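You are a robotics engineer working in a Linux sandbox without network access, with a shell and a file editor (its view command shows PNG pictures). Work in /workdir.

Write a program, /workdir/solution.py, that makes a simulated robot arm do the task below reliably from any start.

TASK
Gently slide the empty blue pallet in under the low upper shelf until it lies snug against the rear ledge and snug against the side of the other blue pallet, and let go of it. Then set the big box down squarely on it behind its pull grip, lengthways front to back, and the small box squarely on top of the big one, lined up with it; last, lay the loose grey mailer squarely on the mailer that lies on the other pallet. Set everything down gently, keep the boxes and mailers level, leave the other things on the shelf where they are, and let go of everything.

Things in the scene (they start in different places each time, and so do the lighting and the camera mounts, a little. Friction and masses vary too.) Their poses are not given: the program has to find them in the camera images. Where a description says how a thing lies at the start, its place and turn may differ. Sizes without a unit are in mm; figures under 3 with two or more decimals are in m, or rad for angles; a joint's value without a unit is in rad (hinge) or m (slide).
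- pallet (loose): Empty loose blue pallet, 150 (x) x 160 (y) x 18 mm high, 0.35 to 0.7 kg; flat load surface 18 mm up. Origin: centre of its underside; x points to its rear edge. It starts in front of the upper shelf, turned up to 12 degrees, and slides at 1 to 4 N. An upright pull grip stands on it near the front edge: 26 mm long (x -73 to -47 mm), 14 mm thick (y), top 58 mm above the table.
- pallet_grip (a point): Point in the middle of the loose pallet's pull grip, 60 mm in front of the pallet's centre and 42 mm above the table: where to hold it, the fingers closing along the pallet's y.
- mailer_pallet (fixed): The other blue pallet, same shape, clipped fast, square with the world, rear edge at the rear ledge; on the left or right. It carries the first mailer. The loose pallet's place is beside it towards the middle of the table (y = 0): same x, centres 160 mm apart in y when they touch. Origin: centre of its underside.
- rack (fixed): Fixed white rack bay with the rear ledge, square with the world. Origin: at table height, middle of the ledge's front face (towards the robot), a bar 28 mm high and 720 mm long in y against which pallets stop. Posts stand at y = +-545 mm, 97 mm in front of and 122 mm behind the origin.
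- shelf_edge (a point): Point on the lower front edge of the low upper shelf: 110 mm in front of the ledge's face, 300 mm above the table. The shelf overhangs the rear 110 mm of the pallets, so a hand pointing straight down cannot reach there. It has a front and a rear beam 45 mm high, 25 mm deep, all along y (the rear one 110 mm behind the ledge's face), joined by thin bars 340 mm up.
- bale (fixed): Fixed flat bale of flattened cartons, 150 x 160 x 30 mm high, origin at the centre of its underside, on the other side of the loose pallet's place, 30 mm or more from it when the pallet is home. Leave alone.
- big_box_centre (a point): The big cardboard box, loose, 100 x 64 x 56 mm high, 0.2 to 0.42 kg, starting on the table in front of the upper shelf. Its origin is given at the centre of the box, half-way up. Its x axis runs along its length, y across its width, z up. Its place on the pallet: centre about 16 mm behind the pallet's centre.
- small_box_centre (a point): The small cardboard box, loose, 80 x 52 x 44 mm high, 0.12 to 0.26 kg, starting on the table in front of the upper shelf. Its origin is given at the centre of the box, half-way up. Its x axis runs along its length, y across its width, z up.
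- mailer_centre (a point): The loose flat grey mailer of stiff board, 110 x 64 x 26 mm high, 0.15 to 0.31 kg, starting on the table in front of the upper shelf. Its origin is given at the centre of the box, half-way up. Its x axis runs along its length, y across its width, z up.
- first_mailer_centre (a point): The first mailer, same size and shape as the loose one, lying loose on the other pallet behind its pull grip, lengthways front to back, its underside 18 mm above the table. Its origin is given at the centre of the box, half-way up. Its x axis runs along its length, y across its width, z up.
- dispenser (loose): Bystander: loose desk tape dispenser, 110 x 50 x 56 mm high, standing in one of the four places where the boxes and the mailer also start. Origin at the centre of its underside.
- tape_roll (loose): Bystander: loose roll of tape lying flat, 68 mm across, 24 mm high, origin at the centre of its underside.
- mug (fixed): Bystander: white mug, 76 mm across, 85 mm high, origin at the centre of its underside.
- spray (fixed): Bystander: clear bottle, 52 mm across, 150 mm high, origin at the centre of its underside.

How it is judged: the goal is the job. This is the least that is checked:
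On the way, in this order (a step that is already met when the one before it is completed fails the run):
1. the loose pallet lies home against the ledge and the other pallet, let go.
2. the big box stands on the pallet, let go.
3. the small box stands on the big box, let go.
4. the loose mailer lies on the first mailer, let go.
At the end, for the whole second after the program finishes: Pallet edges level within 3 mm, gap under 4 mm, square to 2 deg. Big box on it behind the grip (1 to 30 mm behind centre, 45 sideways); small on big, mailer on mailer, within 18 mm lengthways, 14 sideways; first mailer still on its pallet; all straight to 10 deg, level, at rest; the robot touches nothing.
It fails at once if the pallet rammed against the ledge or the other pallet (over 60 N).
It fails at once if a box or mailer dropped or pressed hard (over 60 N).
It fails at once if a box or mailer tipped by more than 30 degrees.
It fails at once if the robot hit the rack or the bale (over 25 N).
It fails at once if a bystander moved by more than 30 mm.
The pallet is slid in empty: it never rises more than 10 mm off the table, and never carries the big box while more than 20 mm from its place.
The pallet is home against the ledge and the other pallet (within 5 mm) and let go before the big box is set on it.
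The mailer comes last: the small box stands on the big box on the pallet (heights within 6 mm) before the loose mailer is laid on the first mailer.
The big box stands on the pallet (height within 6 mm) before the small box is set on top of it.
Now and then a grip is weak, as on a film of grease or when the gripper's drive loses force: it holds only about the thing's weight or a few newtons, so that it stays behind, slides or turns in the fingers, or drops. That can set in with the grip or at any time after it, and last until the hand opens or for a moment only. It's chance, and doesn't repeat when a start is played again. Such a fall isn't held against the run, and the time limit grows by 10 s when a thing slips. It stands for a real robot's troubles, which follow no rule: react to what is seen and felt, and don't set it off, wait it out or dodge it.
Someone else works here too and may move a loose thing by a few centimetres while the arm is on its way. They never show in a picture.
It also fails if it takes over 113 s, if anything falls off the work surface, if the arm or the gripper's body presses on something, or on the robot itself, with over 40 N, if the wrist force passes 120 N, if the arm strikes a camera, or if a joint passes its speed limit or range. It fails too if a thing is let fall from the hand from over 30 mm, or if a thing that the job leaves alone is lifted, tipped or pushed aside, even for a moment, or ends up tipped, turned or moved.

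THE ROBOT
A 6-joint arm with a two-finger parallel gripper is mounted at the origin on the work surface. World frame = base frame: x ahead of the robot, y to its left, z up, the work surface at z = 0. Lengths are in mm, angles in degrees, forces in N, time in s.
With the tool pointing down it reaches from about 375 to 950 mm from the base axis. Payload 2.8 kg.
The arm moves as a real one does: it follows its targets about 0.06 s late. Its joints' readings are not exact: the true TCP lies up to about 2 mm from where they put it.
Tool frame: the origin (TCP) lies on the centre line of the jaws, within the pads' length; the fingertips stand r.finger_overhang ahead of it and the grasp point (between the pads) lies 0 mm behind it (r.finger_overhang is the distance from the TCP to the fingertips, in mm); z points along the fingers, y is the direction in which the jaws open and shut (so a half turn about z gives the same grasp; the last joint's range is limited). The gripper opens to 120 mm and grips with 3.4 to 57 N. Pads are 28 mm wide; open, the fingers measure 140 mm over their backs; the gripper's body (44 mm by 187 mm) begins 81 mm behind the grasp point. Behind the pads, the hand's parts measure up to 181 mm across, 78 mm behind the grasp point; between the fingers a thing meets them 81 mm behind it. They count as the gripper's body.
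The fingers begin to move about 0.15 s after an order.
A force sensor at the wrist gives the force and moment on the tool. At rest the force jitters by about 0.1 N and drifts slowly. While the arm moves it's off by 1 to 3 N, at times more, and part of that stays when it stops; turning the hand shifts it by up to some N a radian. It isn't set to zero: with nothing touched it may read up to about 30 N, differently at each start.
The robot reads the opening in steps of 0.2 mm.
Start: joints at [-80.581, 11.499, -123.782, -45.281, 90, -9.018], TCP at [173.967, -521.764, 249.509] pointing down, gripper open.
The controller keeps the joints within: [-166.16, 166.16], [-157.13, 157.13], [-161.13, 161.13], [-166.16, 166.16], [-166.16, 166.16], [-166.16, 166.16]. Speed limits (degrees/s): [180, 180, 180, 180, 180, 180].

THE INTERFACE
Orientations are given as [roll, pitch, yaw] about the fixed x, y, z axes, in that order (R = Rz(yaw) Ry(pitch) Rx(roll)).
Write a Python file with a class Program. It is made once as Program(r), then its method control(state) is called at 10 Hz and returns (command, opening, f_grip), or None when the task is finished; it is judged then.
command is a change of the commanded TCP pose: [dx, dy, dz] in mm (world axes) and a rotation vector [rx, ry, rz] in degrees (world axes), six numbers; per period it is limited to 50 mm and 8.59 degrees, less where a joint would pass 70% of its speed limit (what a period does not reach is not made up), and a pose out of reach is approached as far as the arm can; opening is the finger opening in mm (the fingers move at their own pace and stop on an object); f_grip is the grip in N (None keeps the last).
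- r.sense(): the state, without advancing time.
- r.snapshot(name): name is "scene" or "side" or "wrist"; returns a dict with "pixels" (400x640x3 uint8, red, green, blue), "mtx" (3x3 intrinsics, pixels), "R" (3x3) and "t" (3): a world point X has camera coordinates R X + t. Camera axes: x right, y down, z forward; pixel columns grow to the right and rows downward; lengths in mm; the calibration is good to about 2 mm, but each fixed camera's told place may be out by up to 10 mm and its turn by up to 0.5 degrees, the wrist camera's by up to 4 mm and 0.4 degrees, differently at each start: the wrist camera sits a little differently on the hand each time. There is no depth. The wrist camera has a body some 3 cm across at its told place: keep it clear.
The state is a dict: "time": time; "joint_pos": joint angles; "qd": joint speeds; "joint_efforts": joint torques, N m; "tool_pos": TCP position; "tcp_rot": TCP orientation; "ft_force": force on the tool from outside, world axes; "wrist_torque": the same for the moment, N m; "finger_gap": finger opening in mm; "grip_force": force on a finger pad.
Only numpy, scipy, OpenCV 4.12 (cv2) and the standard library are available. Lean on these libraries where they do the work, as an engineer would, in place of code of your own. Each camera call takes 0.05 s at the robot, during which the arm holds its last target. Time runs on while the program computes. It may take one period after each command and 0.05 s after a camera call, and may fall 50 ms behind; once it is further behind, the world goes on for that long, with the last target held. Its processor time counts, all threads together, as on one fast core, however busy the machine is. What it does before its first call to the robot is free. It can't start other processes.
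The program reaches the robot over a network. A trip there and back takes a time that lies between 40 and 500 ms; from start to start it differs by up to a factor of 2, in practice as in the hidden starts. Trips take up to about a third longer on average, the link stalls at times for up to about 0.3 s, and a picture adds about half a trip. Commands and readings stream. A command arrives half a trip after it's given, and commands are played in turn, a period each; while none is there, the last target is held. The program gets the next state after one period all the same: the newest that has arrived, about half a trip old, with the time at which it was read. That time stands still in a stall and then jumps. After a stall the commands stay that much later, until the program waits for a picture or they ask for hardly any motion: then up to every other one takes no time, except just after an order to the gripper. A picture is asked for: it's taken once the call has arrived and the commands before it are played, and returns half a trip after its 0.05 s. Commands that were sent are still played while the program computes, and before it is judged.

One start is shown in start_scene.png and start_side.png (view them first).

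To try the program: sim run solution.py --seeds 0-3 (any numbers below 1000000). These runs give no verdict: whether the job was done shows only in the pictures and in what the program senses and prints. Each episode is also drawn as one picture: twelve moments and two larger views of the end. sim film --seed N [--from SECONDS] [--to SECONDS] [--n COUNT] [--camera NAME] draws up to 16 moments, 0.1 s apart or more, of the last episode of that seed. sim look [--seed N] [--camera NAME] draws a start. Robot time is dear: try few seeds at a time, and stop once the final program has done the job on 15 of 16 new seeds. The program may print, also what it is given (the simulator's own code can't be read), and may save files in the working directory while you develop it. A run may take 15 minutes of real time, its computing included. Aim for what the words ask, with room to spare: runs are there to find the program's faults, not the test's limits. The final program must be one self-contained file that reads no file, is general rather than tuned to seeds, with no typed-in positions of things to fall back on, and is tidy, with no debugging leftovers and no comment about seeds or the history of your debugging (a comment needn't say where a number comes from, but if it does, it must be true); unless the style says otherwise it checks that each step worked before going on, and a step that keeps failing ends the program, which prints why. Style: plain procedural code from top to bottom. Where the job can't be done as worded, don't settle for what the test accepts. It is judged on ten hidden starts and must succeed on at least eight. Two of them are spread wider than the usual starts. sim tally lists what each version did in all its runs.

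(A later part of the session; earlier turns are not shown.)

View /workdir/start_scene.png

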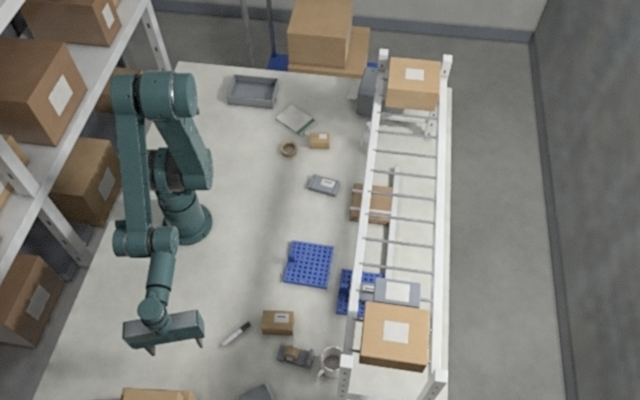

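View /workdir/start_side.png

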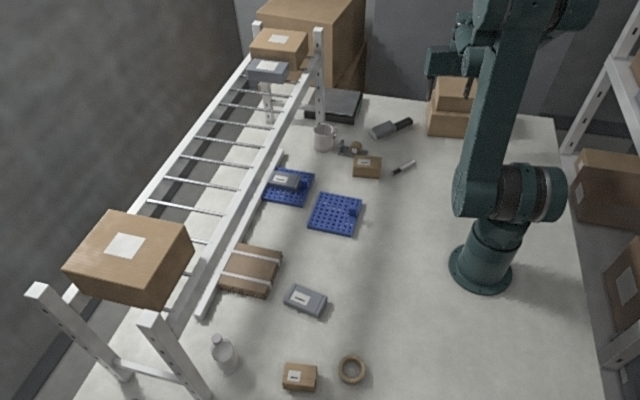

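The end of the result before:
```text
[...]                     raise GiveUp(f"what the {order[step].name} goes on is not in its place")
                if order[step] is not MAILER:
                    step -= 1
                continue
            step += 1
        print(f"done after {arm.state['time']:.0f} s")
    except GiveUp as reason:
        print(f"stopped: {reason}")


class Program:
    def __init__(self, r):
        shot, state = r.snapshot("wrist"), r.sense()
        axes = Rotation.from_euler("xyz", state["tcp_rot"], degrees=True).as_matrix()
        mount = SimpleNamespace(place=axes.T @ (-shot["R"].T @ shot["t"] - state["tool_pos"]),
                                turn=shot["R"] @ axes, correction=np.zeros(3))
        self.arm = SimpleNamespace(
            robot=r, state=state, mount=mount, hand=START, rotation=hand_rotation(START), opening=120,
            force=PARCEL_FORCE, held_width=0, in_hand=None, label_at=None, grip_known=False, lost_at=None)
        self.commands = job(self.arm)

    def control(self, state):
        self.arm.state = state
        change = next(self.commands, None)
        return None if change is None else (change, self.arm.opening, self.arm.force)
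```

```bash
cd /workdir && sim film --seed 111 --from 10 --to 25 --n 16 --camera wrist; sim film --seed 108 --from 12 --to 28 --n 16 --camera wrist; ls -t pics | head -3
```

```text
picture: /workdir/pics/part_3_111.png
picture: /workdir/pics/part_4_108.png
part_4_108.png
part_3_111.png
film_42_115.png
```

View /workdir/pics/part_3_111.png

View /workdir/pics/part_4_108.png

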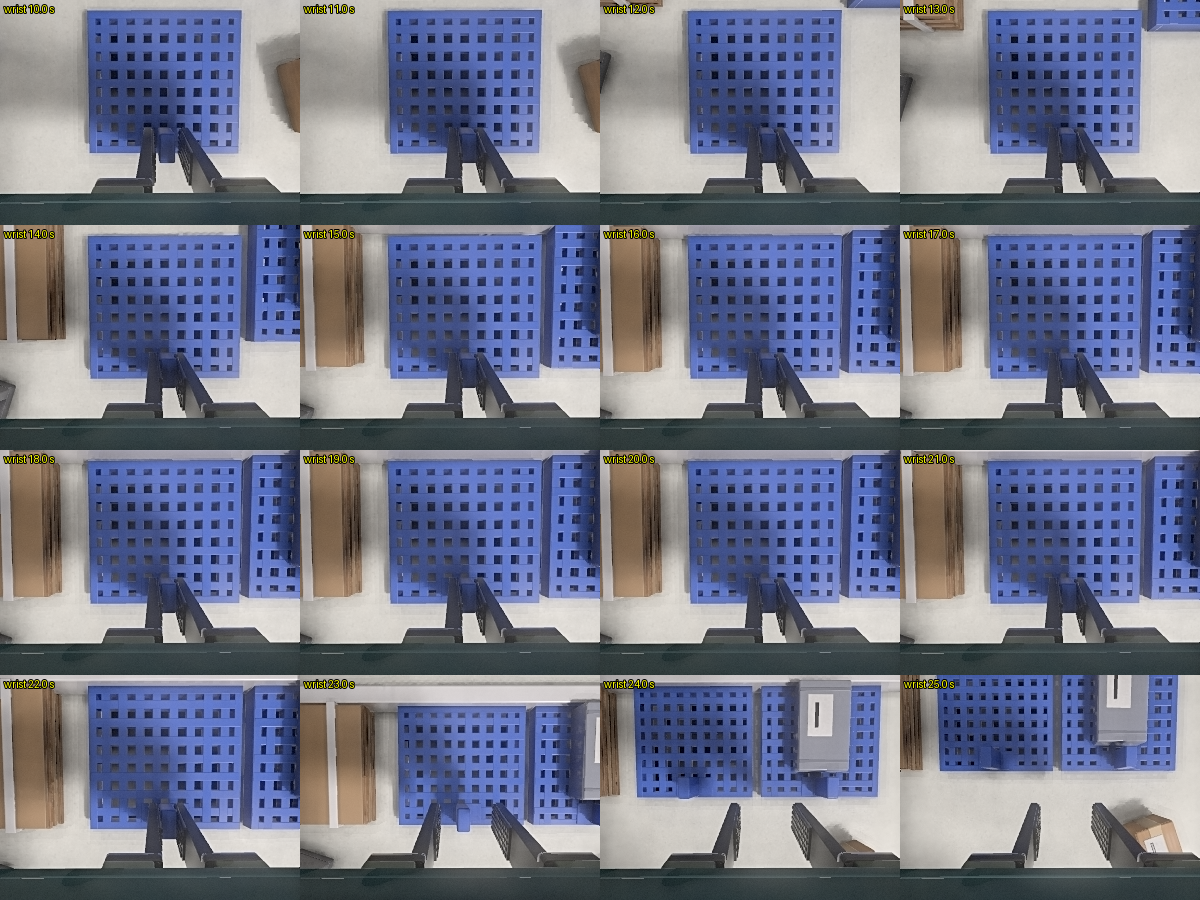

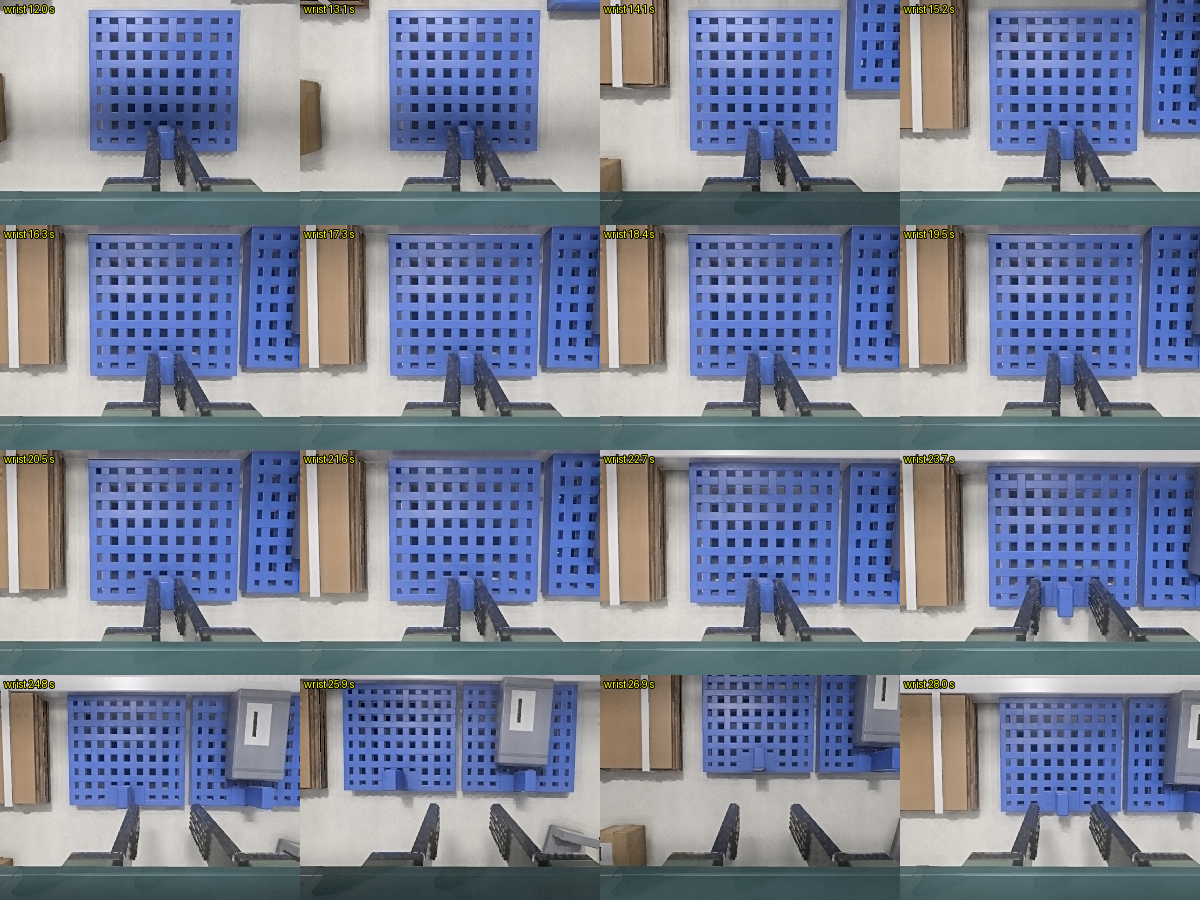

